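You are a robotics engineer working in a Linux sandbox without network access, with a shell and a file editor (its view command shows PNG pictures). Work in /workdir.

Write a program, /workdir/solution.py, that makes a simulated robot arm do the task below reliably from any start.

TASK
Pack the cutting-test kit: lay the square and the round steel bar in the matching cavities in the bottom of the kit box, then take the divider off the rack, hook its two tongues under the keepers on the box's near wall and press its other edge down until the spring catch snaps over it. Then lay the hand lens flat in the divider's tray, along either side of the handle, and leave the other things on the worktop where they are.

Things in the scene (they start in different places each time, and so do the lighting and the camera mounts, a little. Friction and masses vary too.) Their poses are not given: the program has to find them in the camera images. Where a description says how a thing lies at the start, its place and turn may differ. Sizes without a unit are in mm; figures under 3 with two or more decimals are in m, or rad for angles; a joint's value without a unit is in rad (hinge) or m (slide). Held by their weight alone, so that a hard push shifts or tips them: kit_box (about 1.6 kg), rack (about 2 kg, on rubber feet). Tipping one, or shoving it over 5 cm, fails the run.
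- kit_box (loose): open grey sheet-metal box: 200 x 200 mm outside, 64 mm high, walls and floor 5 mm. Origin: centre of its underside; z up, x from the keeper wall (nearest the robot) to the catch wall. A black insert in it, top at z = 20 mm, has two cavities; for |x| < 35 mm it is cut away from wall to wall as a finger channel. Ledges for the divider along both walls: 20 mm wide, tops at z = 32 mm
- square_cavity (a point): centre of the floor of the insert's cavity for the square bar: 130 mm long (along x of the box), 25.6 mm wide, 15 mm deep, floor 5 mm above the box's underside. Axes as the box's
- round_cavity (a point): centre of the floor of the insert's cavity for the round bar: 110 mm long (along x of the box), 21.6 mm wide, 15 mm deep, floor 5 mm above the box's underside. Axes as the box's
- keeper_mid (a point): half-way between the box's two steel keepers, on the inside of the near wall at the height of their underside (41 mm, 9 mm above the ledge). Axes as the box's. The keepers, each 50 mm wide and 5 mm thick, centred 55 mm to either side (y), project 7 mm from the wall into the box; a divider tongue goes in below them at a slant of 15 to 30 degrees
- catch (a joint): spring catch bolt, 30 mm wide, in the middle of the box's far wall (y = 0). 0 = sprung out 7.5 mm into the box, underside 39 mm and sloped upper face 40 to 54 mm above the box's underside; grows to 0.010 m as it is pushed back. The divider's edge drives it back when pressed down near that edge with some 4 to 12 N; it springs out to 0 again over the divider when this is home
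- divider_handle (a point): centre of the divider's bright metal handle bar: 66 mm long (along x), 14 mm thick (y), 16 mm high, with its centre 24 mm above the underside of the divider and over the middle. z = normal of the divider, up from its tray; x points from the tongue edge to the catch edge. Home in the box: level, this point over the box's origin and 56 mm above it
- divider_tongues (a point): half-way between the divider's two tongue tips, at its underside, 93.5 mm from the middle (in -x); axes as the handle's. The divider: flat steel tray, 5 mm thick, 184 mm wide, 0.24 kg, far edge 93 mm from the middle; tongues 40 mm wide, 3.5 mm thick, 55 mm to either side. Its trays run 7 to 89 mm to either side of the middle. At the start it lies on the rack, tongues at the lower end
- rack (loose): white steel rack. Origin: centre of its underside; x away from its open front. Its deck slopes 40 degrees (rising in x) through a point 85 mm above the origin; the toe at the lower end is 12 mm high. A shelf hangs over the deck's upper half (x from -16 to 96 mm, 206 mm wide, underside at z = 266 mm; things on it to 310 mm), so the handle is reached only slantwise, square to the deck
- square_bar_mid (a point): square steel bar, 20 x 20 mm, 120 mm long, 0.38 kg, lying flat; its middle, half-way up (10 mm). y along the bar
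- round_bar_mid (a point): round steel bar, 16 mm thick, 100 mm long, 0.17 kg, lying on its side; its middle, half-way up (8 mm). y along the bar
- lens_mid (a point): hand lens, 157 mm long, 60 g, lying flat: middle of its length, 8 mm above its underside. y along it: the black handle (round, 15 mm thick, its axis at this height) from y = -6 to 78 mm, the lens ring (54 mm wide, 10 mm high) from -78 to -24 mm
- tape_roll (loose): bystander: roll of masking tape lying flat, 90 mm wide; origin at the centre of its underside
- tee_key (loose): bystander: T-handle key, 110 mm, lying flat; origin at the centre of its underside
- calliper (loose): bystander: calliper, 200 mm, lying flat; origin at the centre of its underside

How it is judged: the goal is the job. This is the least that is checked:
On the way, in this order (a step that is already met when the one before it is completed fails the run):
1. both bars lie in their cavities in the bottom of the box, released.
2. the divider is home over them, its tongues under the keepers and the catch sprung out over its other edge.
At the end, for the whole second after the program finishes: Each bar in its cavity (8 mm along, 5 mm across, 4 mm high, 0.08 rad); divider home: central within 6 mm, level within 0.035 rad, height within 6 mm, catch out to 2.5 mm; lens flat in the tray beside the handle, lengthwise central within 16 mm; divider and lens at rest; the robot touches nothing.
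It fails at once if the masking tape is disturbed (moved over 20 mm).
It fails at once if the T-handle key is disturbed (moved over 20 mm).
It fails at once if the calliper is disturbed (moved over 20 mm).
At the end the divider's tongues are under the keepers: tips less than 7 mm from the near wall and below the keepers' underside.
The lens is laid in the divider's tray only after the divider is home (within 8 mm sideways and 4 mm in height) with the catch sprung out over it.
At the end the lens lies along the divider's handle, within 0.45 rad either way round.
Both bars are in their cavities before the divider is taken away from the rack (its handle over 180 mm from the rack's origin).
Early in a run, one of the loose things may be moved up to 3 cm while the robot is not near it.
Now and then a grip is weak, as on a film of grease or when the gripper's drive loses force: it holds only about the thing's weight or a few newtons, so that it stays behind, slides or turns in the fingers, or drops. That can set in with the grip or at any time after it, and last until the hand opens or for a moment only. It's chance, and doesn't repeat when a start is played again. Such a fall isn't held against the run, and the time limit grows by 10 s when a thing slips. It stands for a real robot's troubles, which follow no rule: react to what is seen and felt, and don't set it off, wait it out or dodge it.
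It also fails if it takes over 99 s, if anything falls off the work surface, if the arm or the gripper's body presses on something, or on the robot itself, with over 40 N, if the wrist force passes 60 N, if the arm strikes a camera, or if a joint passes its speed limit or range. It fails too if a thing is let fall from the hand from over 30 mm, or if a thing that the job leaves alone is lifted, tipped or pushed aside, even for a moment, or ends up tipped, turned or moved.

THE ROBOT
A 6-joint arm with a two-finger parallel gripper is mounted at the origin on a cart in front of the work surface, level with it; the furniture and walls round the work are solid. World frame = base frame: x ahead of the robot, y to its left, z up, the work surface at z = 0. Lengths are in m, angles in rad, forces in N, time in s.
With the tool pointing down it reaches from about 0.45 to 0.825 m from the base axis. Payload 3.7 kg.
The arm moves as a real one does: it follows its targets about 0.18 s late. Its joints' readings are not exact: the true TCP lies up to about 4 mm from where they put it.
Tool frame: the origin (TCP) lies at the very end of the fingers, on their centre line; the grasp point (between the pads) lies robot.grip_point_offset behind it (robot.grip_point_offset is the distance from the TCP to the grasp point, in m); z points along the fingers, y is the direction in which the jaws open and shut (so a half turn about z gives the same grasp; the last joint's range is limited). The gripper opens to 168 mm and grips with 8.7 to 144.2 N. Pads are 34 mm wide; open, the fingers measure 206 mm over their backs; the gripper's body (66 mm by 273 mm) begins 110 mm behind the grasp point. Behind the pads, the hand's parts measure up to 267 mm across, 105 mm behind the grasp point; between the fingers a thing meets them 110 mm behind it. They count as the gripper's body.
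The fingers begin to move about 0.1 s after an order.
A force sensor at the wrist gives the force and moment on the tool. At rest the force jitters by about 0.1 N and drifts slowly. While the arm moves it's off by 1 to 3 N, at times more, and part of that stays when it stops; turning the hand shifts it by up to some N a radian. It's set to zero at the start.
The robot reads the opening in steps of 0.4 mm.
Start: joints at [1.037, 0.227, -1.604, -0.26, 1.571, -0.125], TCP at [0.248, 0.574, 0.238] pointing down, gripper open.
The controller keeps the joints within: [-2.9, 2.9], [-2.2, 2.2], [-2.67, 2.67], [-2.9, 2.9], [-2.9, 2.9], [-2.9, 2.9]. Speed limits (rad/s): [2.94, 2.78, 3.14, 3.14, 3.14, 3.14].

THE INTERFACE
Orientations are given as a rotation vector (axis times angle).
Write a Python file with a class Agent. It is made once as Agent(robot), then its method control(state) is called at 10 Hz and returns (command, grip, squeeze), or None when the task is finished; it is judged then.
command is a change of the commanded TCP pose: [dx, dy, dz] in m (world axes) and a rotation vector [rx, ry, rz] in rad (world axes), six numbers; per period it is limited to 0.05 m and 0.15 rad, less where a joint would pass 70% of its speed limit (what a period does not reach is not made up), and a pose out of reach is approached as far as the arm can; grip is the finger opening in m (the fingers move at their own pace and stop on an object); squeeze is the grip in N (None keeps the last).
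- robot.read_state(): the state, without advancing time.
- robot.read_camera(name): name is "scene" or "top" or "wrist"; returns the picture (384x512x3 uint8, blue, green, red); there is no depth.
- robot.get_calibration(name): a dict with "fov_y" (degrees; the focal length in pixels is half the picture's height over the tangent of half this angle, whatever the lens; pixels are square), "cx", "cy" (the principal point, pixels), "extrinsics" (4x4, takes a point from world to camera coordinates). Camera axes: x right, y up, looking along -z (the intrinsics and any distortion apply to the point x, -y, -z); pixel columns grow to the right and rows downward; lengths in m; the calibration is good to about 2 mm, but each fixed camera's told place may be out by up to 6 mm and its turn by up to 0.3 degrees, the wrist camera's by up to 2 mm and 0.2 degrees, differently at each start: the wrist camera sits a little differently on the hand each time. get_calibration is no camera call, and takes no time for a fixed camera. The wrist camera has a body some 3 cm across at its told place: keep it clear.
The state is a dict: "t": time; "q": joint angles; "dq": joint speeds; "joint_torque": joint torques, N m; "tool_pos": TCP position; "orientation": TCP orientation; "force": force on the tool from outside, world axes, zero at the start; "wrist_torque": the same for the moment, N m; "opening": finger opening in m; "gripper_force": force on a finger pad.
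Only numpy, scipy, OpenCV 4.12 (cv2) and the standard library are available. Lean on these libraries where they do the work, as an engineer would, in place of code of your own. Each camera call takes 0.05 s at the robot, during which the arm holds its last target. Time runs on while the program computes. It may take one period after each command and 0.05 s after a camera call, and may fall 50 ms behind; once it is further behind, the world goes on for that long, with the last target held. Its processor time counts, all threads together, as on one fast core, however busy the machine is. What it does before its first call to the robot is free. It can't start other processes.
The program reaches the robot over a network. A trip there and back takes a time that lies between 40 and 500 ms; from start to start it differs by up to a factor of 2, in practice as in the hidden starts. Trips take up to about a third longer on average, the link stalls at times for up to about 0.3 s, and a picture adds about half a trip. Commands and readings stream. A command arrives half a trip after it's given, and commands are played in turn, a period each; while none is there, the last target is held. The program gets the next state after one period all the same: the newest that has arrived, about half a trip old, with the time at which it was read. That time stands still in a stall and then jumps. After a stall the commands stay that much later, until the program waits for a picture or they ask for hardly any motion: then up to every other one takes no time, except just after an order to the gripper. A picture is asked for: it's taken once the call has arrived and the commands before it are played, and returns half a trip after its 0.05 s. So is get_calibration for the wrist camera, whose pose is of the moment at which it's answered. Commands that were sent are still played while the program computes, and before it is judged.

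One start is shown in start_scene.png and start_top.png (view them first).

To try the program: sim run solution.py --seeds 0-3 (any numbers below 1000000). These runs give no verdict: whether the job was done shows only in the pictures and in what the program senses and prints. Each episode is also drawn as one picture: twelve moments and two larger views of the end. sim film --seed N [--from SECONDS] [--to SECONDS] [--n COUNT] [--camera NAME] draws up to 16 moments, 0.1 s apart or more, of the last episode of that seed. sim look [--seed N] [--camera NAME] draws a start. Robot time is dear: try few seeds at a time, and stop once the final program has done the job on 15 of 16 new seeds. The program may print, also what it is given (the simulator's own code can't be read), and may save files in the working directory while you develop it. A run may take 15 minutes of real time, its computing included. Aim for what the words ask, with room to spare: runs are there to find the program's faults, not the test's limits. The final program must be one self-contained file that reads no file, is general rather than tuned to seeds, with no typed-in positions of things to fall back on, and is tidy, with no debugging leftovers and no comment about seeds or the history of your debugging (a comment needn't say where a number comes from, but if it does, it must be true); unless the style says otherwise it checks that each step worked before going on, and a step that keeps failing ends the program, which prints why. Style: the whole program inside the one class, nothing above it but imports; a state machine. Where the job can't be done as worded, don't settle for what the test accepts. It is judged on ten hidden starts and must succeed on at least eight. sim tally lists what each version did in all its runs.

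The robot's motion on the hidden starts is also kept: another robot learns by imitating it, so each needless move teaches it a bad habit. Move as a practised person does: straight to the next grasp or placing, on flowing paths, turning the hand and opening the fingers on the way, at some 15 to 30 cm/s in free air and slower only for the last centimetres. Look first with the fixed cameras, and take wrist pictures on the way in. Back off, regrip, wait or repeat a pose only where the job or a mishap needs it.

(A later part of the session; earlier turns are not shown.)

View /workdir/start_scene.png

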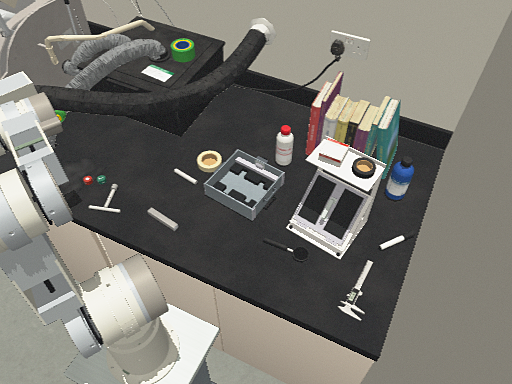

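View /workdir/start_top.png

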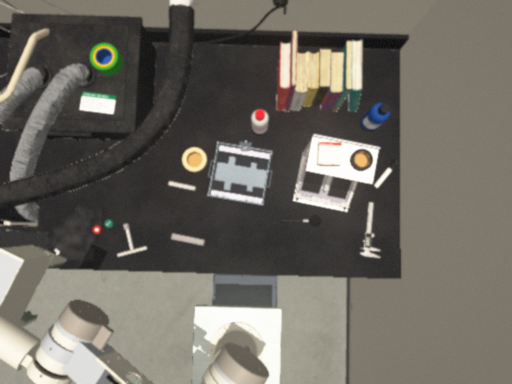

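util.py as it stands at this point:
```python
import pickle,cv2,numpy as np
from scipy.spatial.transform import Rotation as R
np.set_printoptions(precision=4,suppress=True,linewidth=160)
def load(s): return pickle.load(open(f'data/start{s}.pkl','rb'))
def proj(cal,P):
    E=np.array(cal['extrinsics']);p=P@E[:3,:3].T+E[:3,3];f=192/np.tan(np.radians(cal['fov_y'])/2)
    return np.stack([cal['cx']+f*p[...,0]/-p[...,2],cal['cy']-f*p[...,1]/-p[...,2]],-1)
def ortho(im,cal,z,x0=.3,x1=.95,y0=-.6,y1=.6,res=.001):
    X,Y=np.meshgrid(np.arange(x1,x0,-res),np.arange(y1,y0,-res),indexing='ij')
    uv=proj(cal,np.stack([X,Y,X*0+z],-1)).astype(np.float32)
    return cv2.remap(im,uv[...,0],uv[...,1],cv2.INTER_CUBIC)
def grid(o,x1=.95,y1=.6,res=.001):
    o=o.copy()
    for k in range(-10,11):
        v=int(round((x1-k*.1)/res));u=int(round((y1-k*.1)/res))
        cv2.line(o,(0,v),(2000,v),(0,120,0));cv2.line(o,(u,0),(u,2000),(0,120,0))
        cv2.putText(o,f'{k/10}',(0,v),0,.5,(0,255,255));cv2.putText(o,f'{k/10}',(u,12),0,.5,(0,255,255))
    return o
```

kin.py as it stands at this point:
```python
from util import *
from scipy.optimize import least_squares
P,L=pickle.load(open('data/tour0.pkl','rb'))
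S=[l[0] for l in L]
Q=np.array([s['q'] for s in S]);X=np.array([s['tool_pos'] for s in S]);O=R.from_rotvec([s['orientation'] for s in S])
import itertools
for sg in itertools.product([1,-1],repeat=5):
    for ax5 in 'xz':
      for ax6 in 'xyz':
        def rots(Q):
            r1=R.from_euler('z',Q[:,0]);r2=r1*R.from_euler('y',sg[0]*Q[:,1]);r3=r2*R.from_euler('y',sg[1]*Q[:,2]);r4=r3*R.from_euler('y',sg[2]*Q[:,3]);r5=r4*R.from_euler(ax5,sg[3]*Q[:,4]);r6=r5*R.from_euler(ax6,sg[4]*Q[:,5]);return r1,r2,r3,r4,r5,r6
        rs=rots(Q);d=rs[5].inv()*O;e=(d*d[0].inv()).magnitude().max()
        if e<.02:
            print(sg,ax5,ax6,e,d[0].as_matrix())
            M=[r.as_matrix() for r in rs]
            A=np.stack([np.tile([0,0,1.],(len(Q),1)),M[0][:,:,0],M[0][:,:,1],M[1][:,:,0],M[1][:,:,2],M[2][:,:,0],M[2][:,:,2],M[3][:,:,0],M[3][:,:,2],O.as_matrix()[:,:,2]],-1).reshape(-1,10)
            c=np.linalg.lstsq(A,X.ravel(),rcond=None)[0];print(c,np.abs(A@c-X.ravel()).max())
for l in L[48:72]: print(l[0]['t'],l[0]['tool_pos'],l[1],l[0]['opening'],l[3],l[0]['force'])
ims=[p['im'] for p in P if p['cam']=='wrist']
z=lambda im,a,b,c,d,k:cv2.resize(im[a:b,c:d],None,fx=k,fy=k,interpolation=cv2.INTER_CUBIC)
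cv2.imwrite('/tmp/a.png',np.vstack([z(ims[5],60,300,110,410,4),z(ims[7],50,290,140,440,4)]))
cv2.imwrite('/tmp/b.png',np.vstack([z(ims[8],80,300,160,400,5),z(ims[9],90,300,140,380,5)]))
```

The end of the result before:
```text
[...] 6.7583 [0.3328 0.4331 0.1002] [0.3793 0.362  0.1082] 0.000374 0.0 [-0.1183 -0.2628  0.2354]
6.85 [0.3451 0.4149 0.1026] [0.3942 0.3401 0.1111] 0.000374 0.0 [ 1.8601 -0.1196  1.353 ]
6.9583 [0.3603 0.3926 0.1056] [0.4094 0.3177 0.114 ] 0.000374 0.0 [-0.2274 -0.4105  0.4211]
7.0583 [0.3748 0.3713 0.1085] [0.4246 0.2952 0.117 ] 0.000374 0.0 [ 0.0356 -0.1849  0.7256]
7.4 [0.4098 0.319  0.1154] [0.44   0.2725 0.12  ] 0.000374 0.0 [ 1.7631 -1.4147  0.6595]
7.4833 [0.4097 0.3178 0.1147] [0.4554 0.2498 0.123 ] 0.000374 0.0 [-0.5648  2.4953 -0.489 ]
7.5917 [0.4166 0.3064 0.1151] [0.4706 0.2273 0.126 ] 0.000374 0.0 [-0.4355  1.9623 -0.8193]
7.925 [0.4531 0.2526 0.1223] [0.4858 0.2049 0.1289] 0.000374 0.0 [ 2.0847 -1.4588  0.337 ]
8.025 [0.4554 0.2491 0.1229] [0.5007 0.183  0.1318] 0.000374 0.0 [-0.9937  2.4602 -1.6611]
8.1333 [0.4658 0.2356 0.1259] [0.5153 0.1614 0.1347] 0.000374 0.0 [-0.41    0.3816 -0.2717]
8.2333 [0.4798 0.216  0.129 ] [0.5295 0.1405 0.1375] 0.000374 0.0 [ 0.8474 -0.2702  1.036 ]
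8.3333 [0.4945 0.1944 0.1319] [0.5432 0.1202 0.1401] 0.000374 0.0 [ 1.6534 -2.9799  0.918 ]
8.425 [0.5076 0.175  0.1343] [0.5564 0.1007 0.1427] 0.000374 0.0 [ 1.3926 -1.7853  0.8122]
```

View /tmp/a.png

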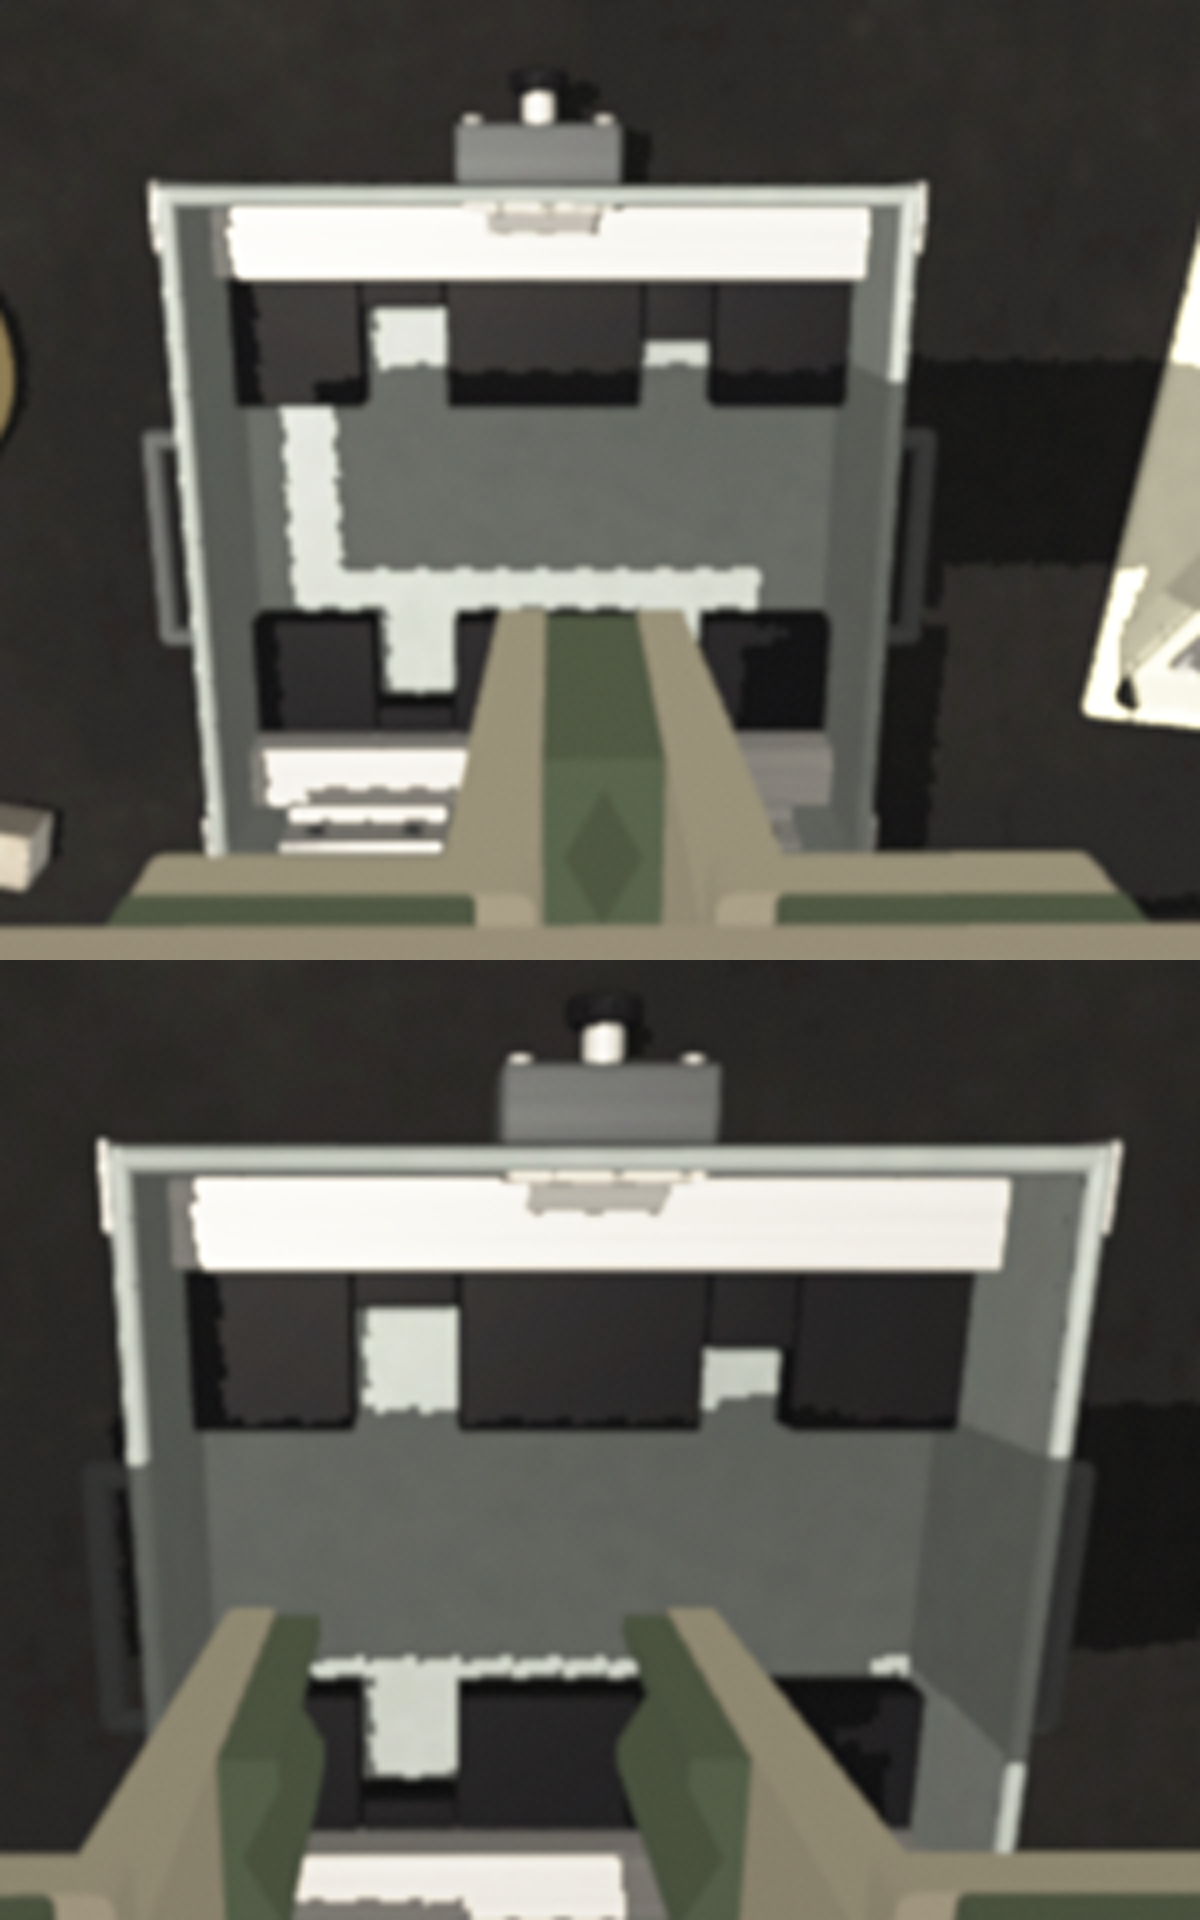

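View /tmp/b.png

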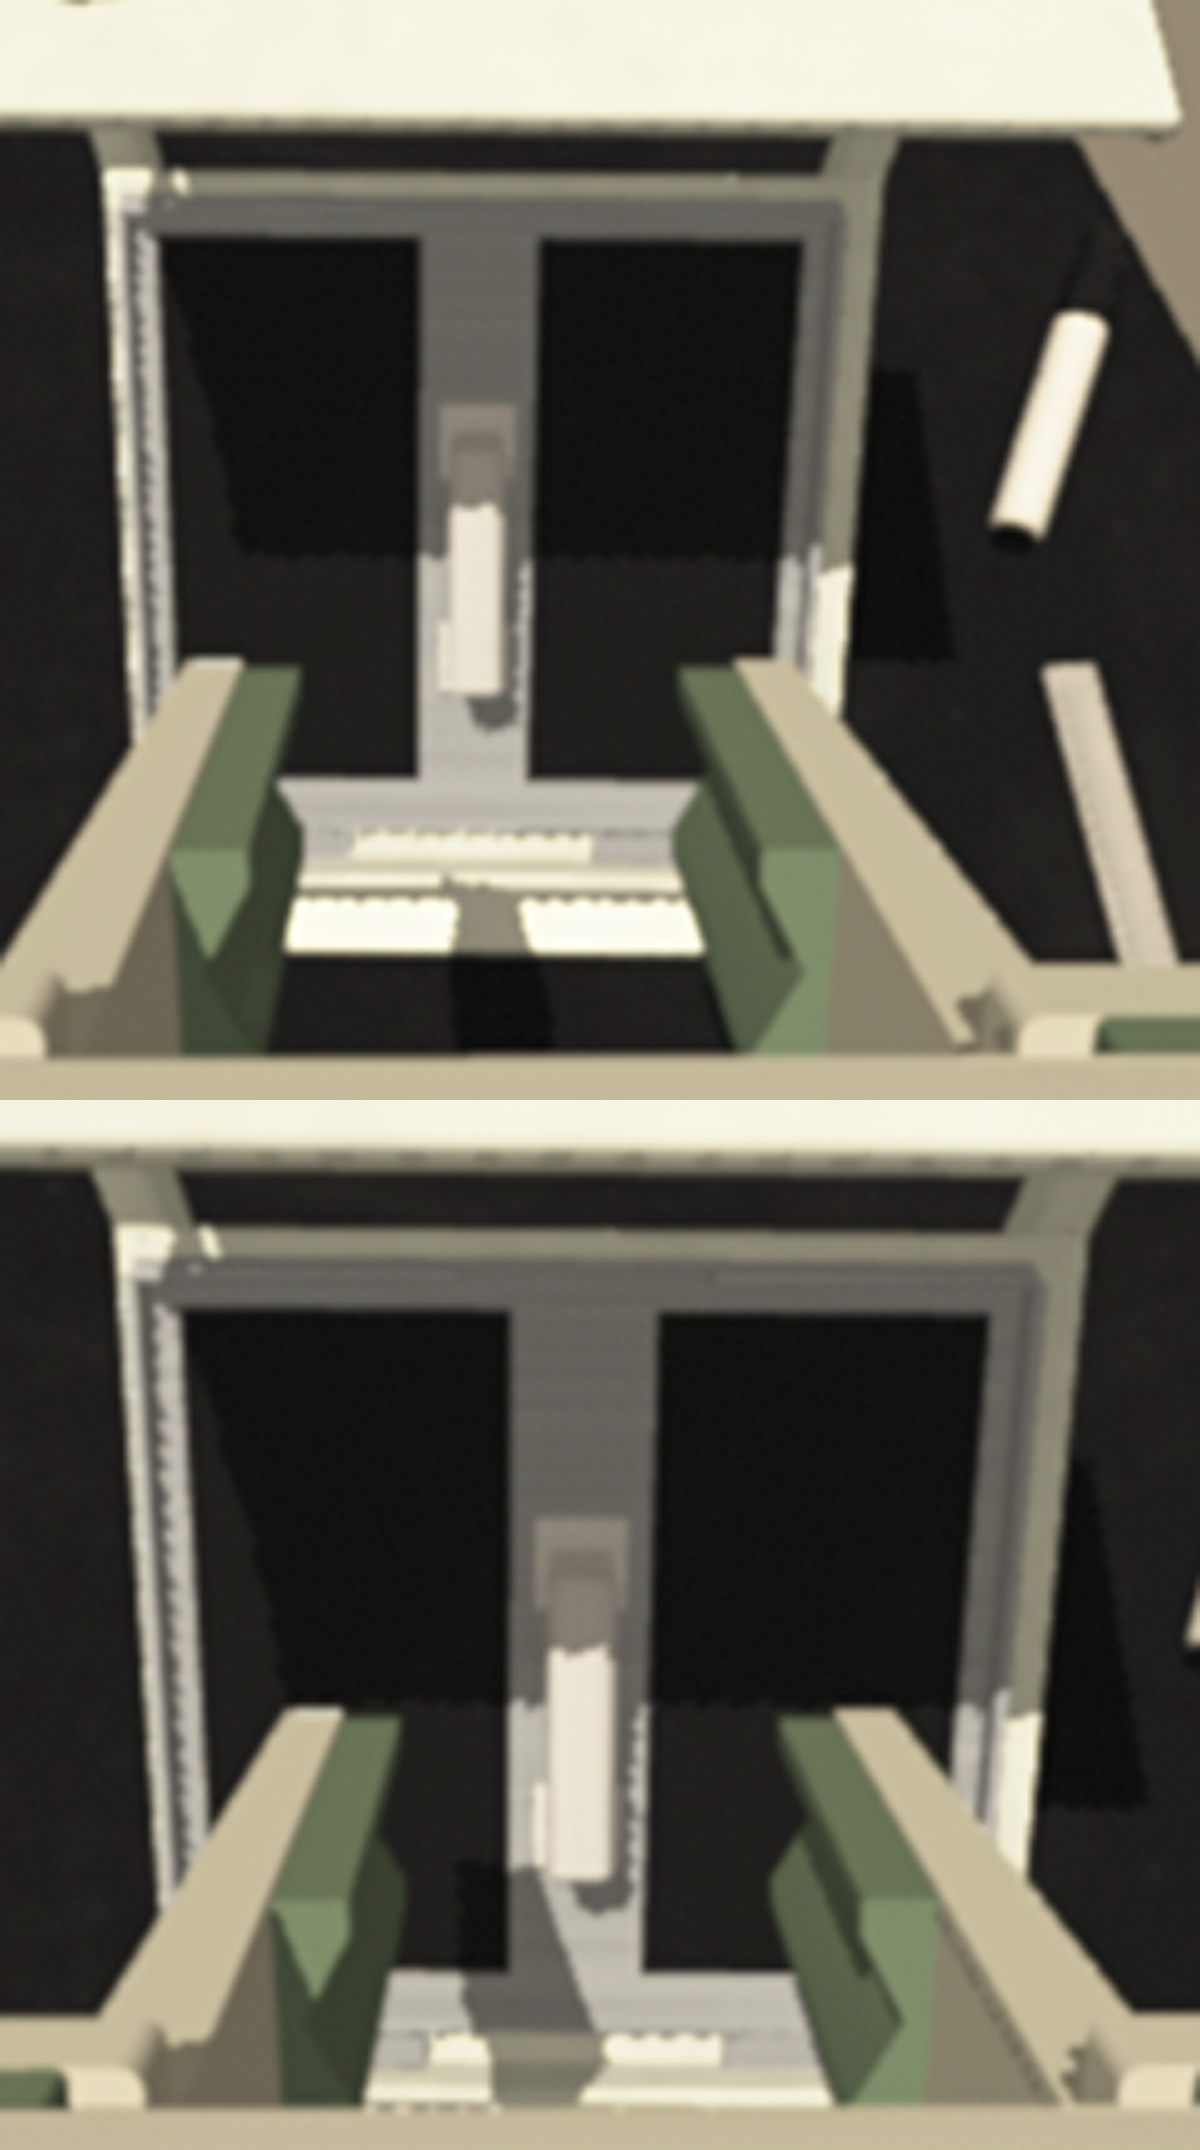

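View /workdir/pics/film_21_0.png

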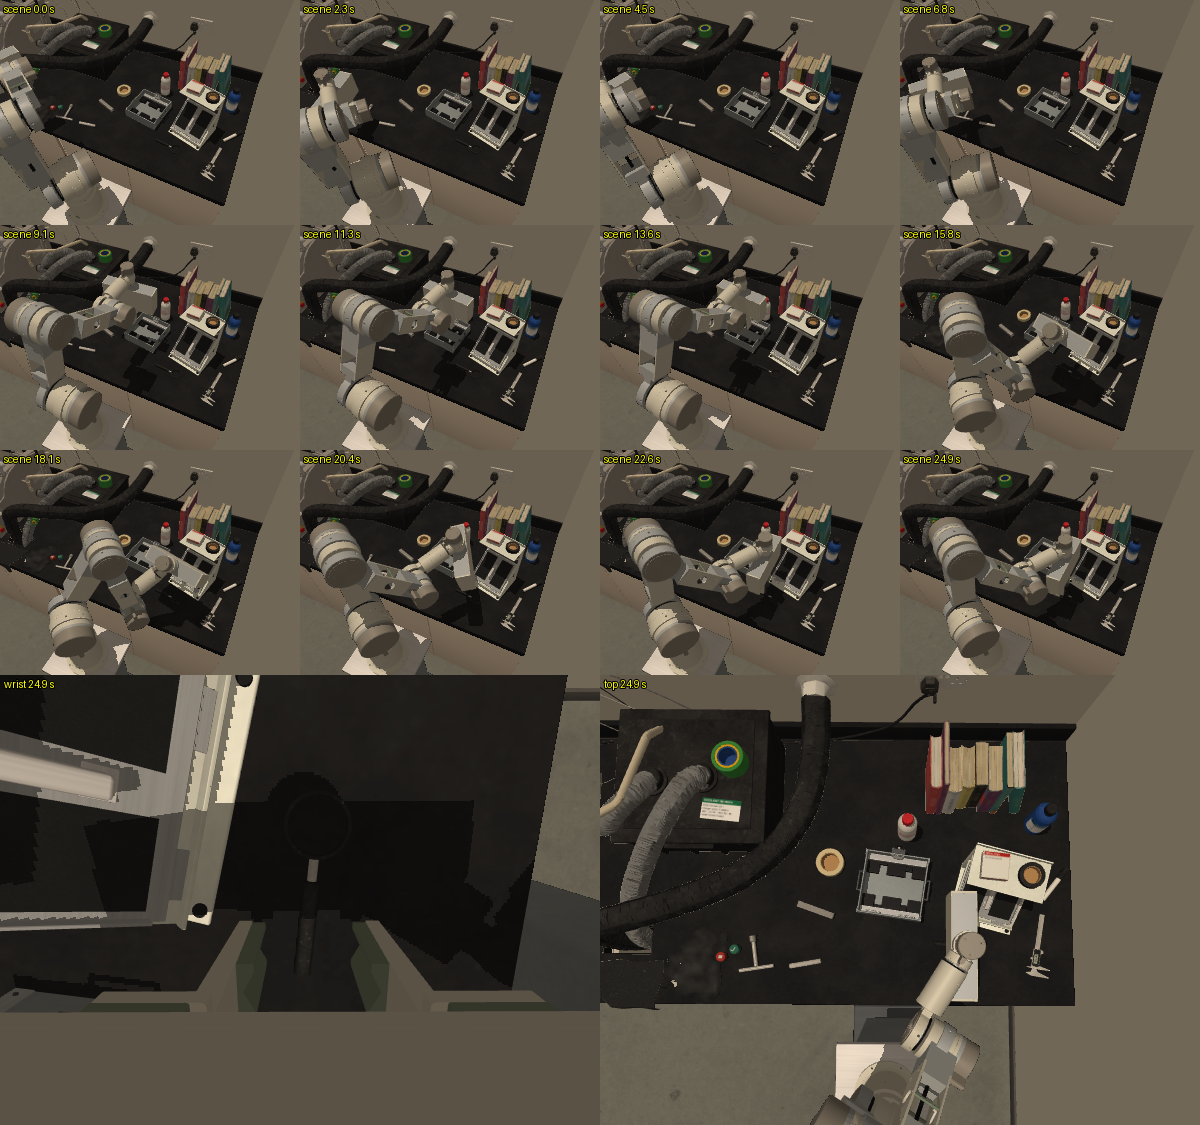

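```bash
cd /workdir; cat >> util.py <<'E'
def T(p,r):
    M=np.eye(4);M[:3,:3]=r.as_matrix();M[:3,3]=p;return M
def plane(im,cal,M,z,h=.13,res=.00025,gain=1):
    a=np.arange(h,-h,-res);X,Y=np.meshgrid(a,a,indexing='ij')
    P=np.stack([X,Y,X*0+z],-1)@M[:3,:3].T+M[:3,3]
    uv=proj(cal,P).astype(np.float32)
    o=cv2.remap(im,uv[...,0],uv[...,1],cv2.INTER_CUBIC)
    o=np.clip(255*(o/255.)**.6*gain,0,255).astype(np.uint8)
    for k in range(-120,121,10):
        v=int(round((h-k/1000)/res))
        for j in range(-120,121,10): cv2.circle(o,(int(round((h-j/1000)/res)),v),1,(0,0,255),-1)
        cv2.putText(o,str(k),(0,v+4),0,.4,(0,255,255));cv2.putText(o,str(k),(v-12,12),0,.4,(0,255,255))
    return o
E
python3 - <<'E'
from util import *
P,L=pickle.load(open('data/tour0.pkl','rb'))
W=[p for p in P if p['cam']=='wrist']
B=T([.644,-.030,0],R.from_euler('z',-8,degrees=True))
cv2.imwrite('/tmp/a.png',np.hstack([plane(W[5]['im'],W[5]['cal'],B,z) for z in (.005,.064)]))
r=R.from_euler('z',-14.3,degrees=True)*R.from_euler('y',-40,degrees=True)
D=T([.620,-.315,.085],r)
cv2.imwrite('/tmp/b.png',np.hstack([plane(W[i]['im'],W[i]['cal'],D,.005) for i in (8,9)]))
Lm=T([.46,-.22,0],R.identity())
ims=[plane(W[i]['im'],W[i]['cal'],Lm,.008,res=.0004,gain=2) for i in (10,11)]
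d=load(0); ims+=[plane(d[c],d[c+'_cal'],Lm,.008,res=.0004,gain=1.7) for c in ('top','scene')]
f=[cv2.resize(np.hstack([load(s)['wrist'][200:300,90:170],load(s)['wrist'][200:300,345:425]]),None,fx=2,fy=2) for s in range(8)]
cv2.imwrite('/tmp/c.png',np.vstack([np.hstack(ims[:2]),np.hstack(ims[2:]),cv2.resize(np.vstack([np.hstack(f[:4]),np.hstack(f[4:])]),(ims[0].shape[1]*2,400))]))
E
```

View /tmp/a.png

View /tmp/b.png

View /tmp/c.png

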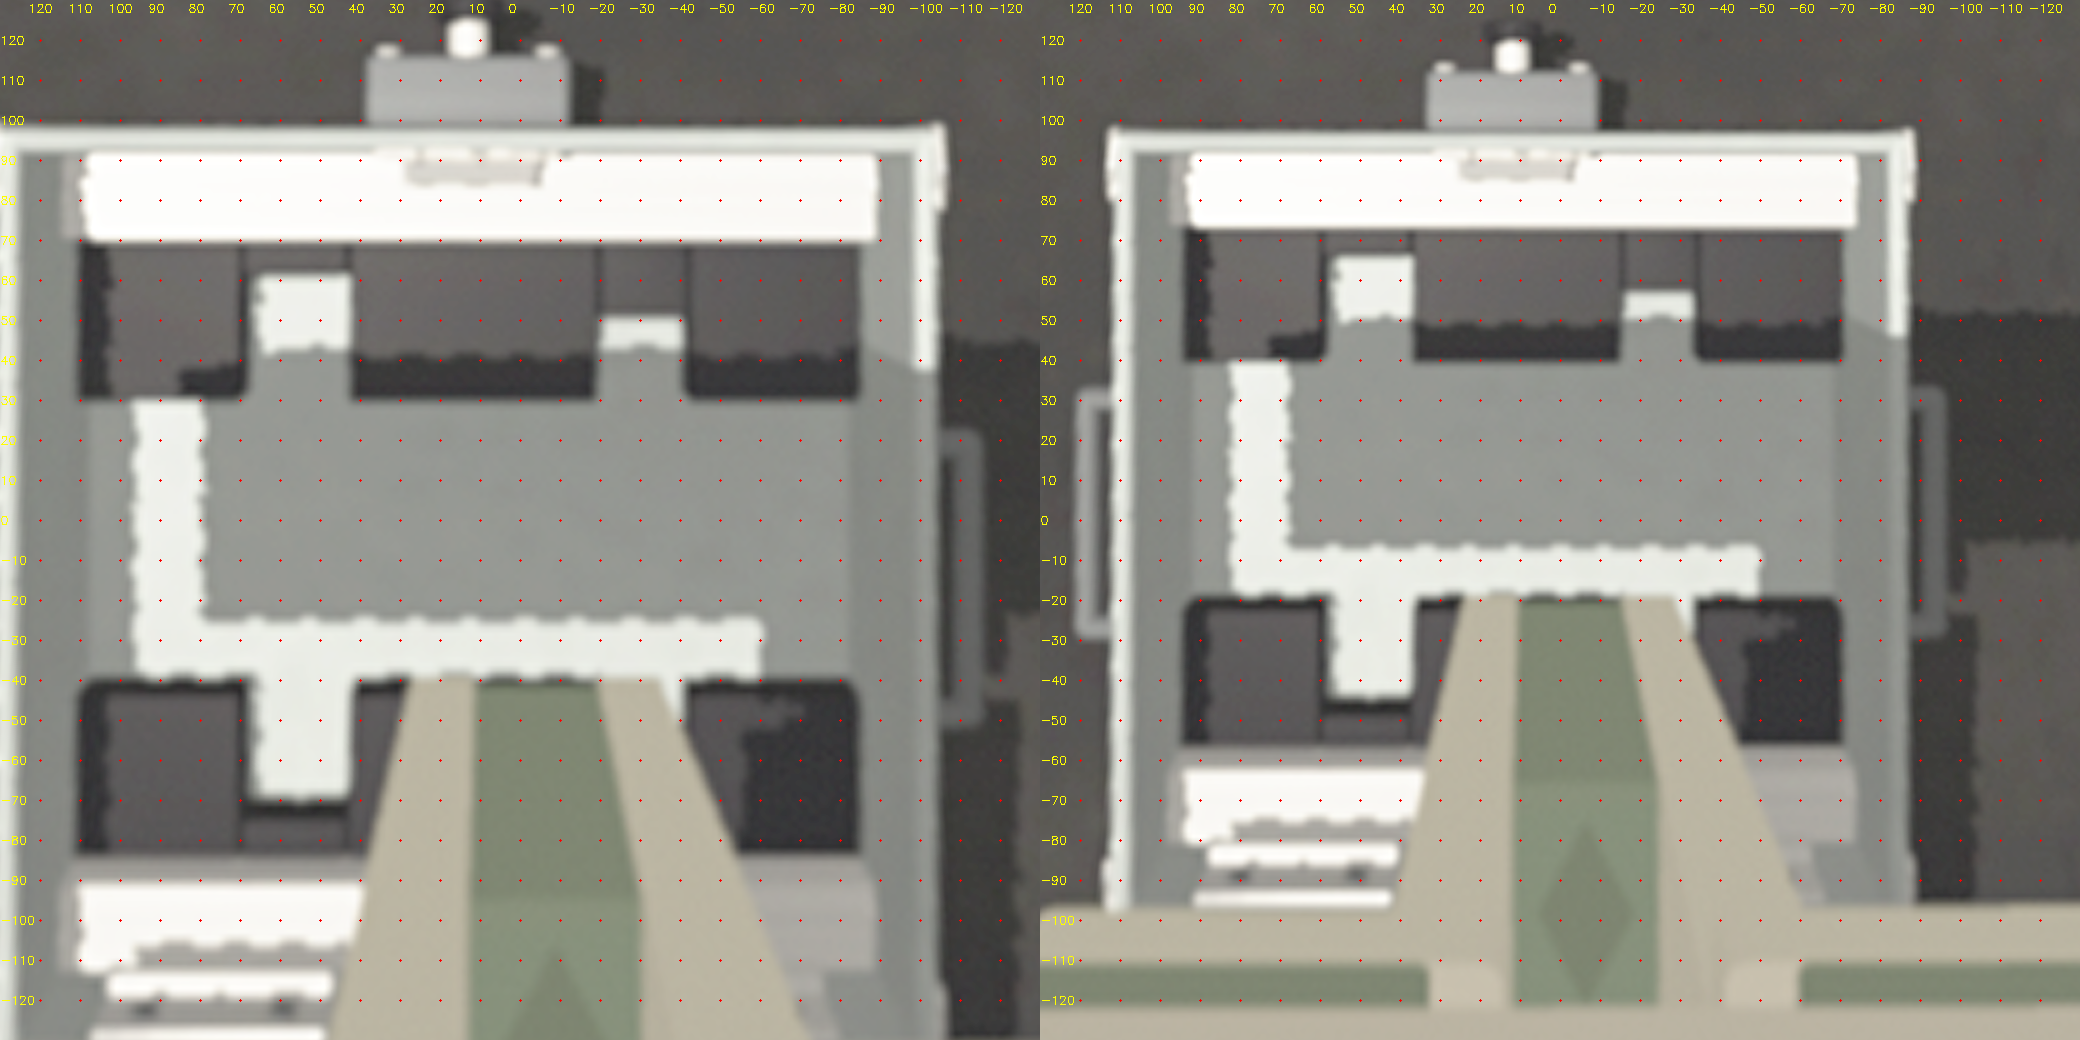

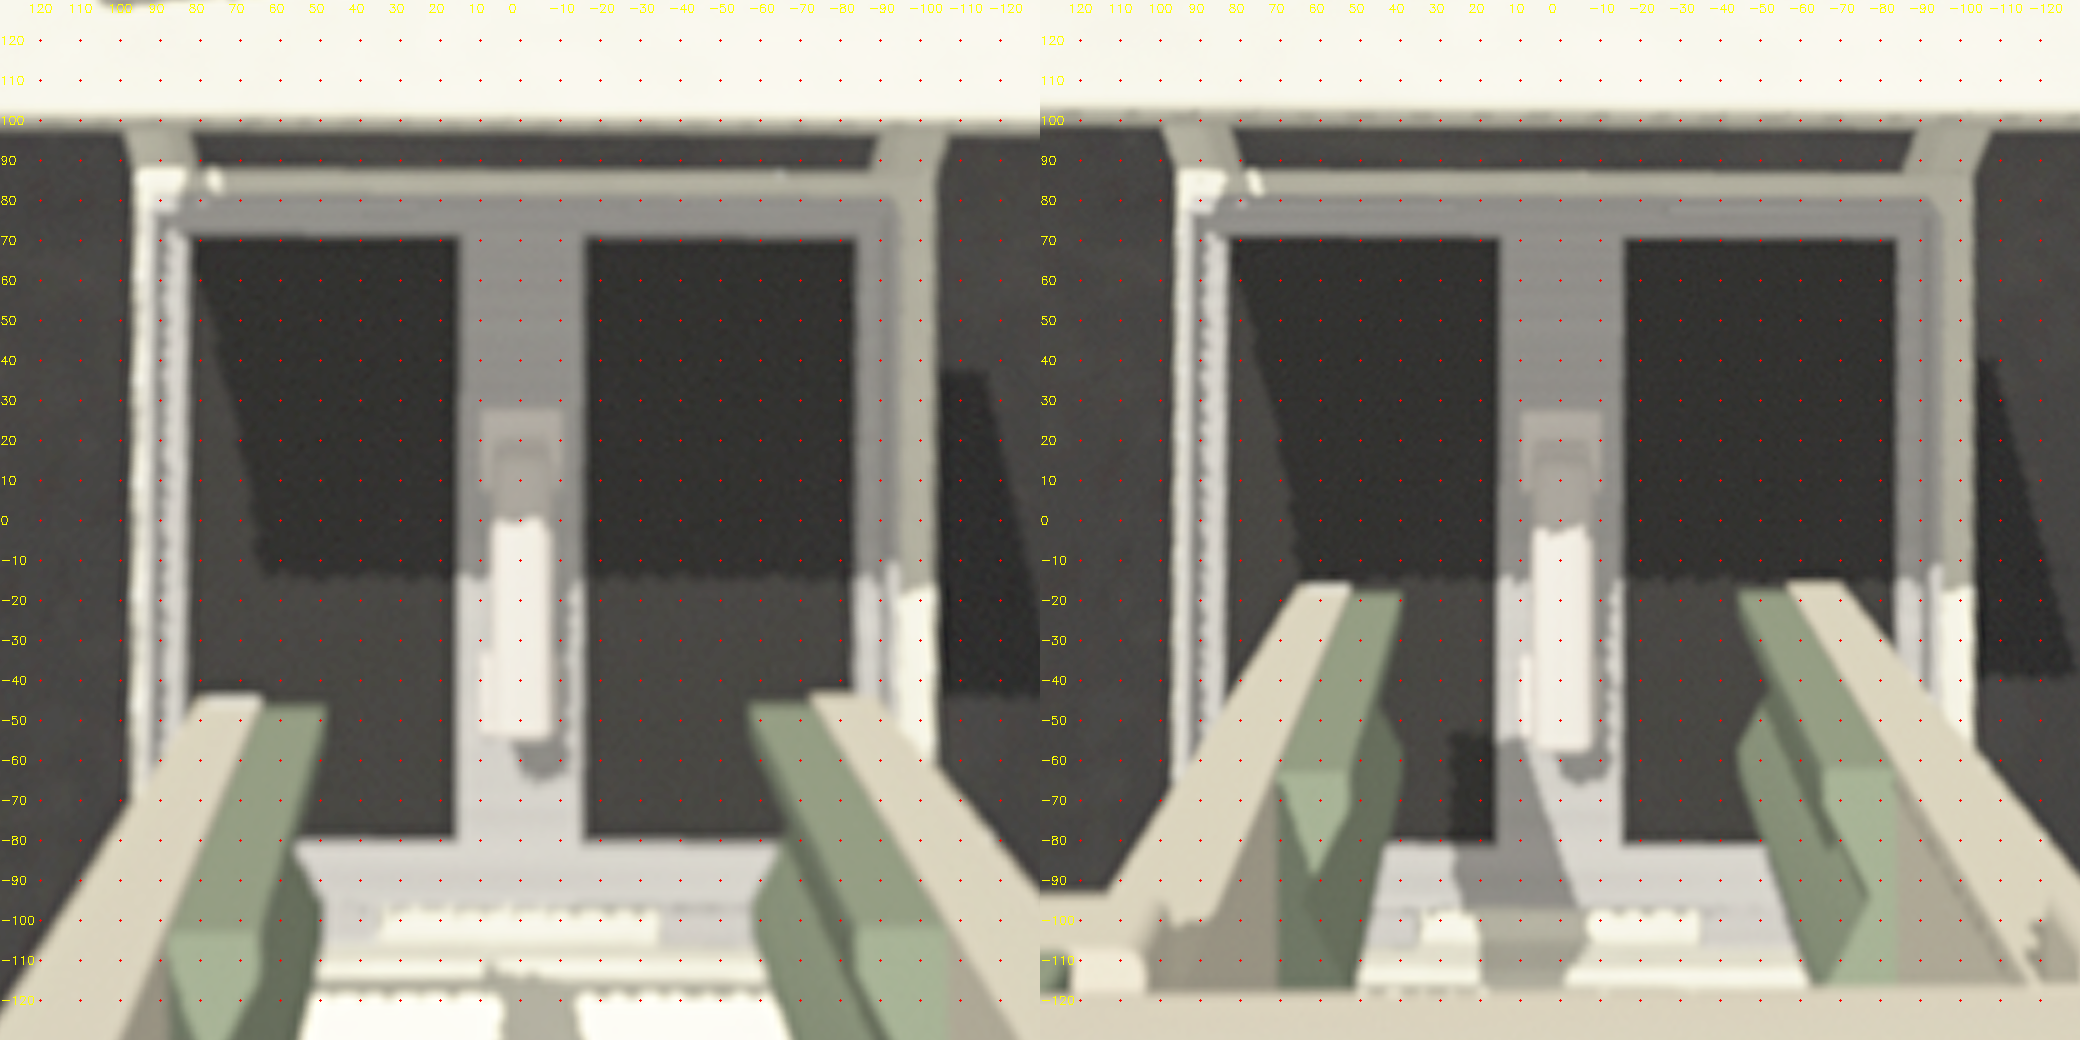

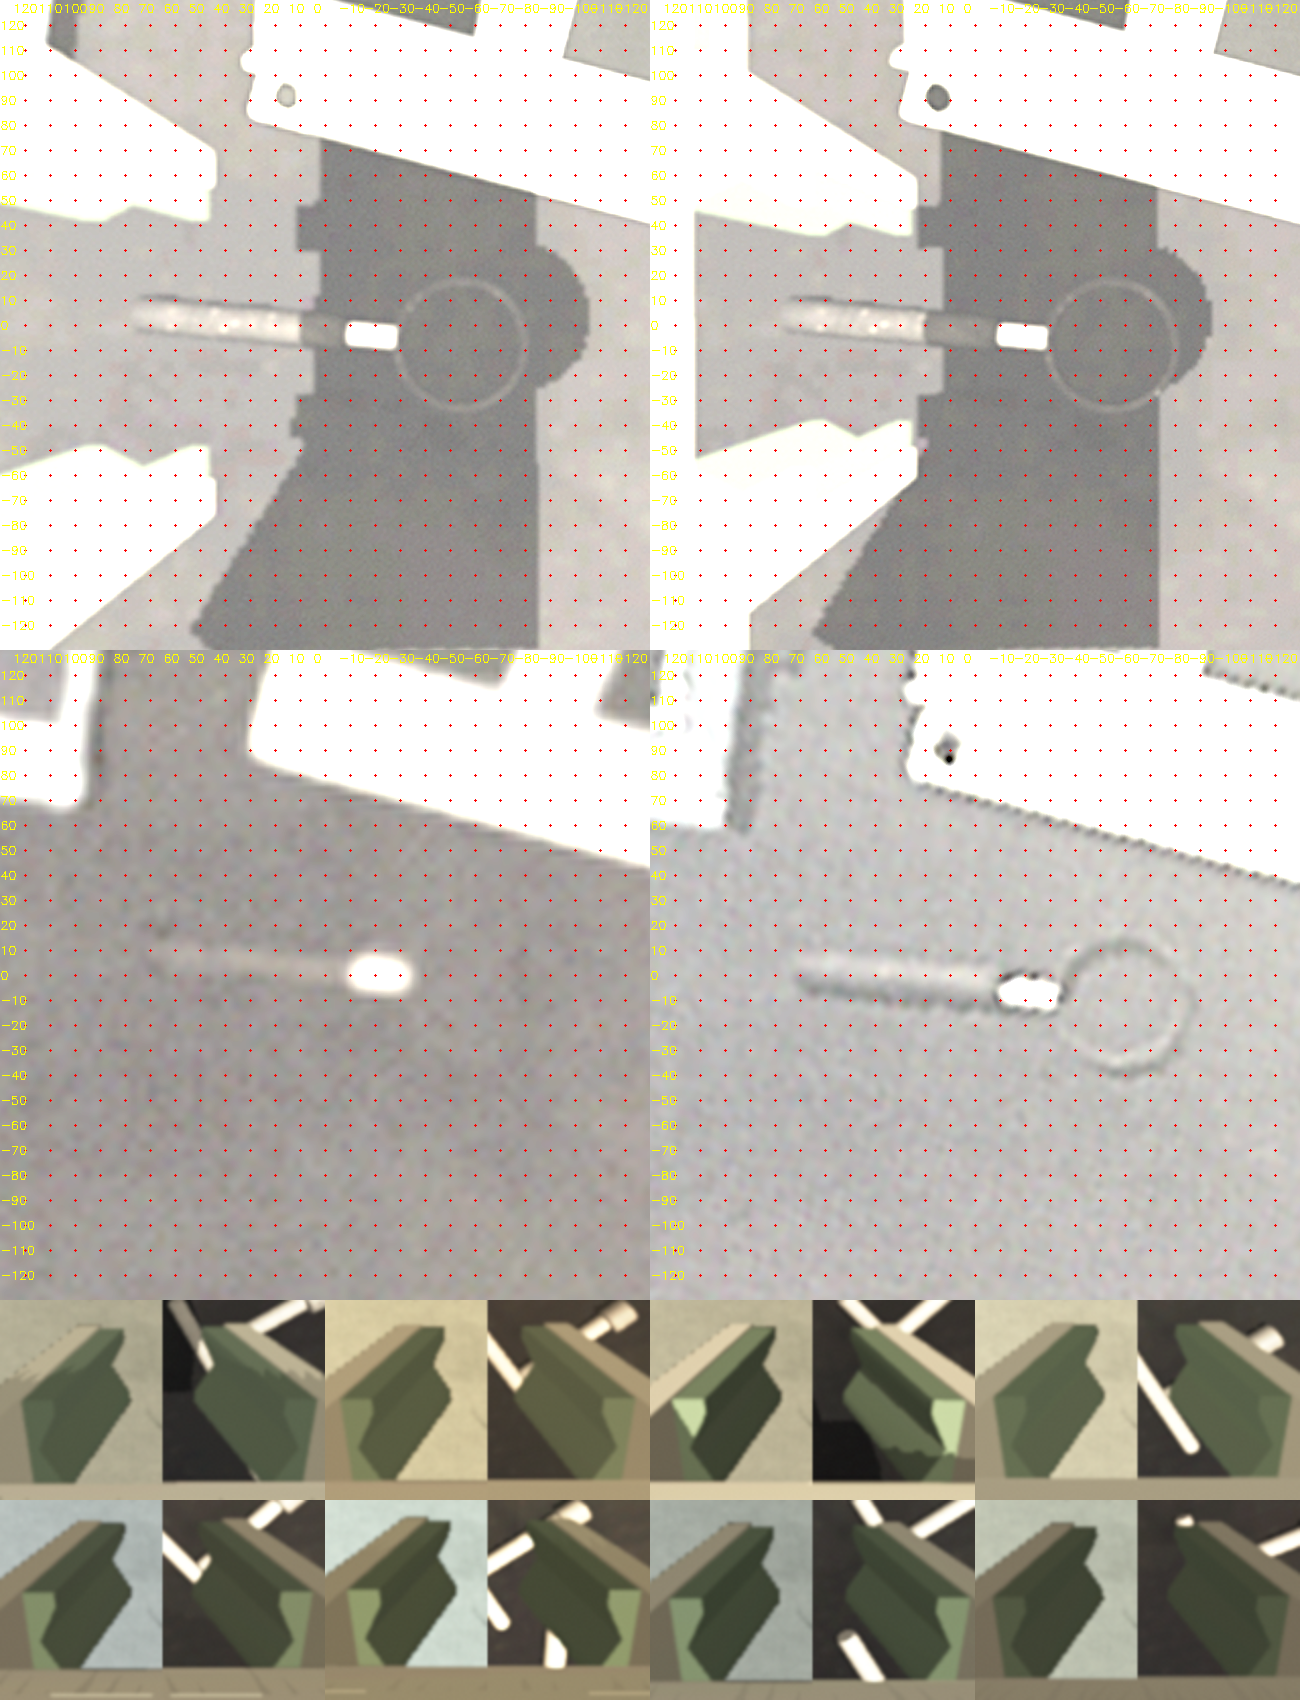

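```bash
cd /workdir; cat > fing.py <<'E'
from util import *
ims=np.array([load(s)['wrist'] for s in range(20)]).astype(np.float32)
m=ims.mean(0).astype(np.uint8)
o=np.hstack([m[200:300,20:170],m[200:300,345:495]])
o=cv2.resize(o,None,fx=6,fy=6,interpolation=cv2.INTER_CUBIC)
P,L=pickle.load(open('data/tour0.pkl','rb'))
W=[p for p in P if p['cam']=='wrist']
o2=cv2.resize(W[11]['im'][200:300,110:410],None,fx=6,fy=6,interpolation=cv2.INTER_CUBIC)
cv2.imwrite('/tmp/a.png',np.vstack([o,o2]))
def edge(g,p0,p1,sg,r=4):
    p0=np.array(p0,float);p1=np.array(p1,float);t=(p1-p0)/np.linalg.norm(p1-p0);n=np.array([-t[1],t[0]])
    pts=p0+np.linspace(0,1,20)[:,None]*(p1-p0);k=np.arange(-r,r+.01,.25)
    uv=(pts[:,None]+k[None,:,None]*n).astype(np.float32)
    pr=np.median(cv2.remap(g,uv[...,0],uv[...,1],cv2.INTER_CUBIC),0);d=sg*np.gradient(pr);i=d.argmax()
    w=np.clip(d-d[i]*.4,0,None)*(abs(k-k[i])<1.6);return (w*k).sum()/w.sum()
out=[]
for im in ims:
    g=im[...,2].copy()
    out.append([edge(g,(131,220),(106,245),-1)*1,edge(g,(381,220),(409,245),1),edge(g,(330,290),(380,290),1),edge(g,(180,290),(200,290),-1)])
print(np.array(out),np.std(out,0))
E
python3 fing.py
```

View /tmp/a.png

```text
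[[ 3.8434  2.1292  0.2296 -3.7841]
 [-1.3056  1.4871 -0.6753 -0.5841]
 [-1.7152  0.6153  0.3829  2.4237]
 [-1.9191 -0.0301 -1.8019 -1.3063]
 [-2.4568  1.7998 -0.5198  3.5058]
 [-0.3504 -3.0605 -3.4259  1.6477]
 [-3.0245 -0.7785 -0.6604 -0.7786]
 [-1.9666 -0.4822 -2.3039 -1.2066]
 [-1.6689  1.5207 -0.736  -0.398 ]
 [-2.9091 -0.1715 -1.7015 -1.3099]
 [-1.8345  2.3286 -1.7699 -1.6343]
 [-3.2614 -1.0672 -0.0469 -1.6195]
 [-0.3421  1.0696 -2.3723 -2.4583]
 [-2.381  -2.25   -0.7883 -0.2649]
 [-2.409   0.2281  0.0475  0.7323]
 [ 0.4942  2.5947 -1.6073 -1.2839]
 [-2.7975  1.9903  1.718   1.8405]
 [-2.5388 -1.8787 -3.4005 -3.4398]
 [-3.0316  1.8873  2.238   2.8447]
 [-3.9154  3.4091 -1.0152 -1.5454]] [1.6609 1.7133 1.4324 1.9591]
```

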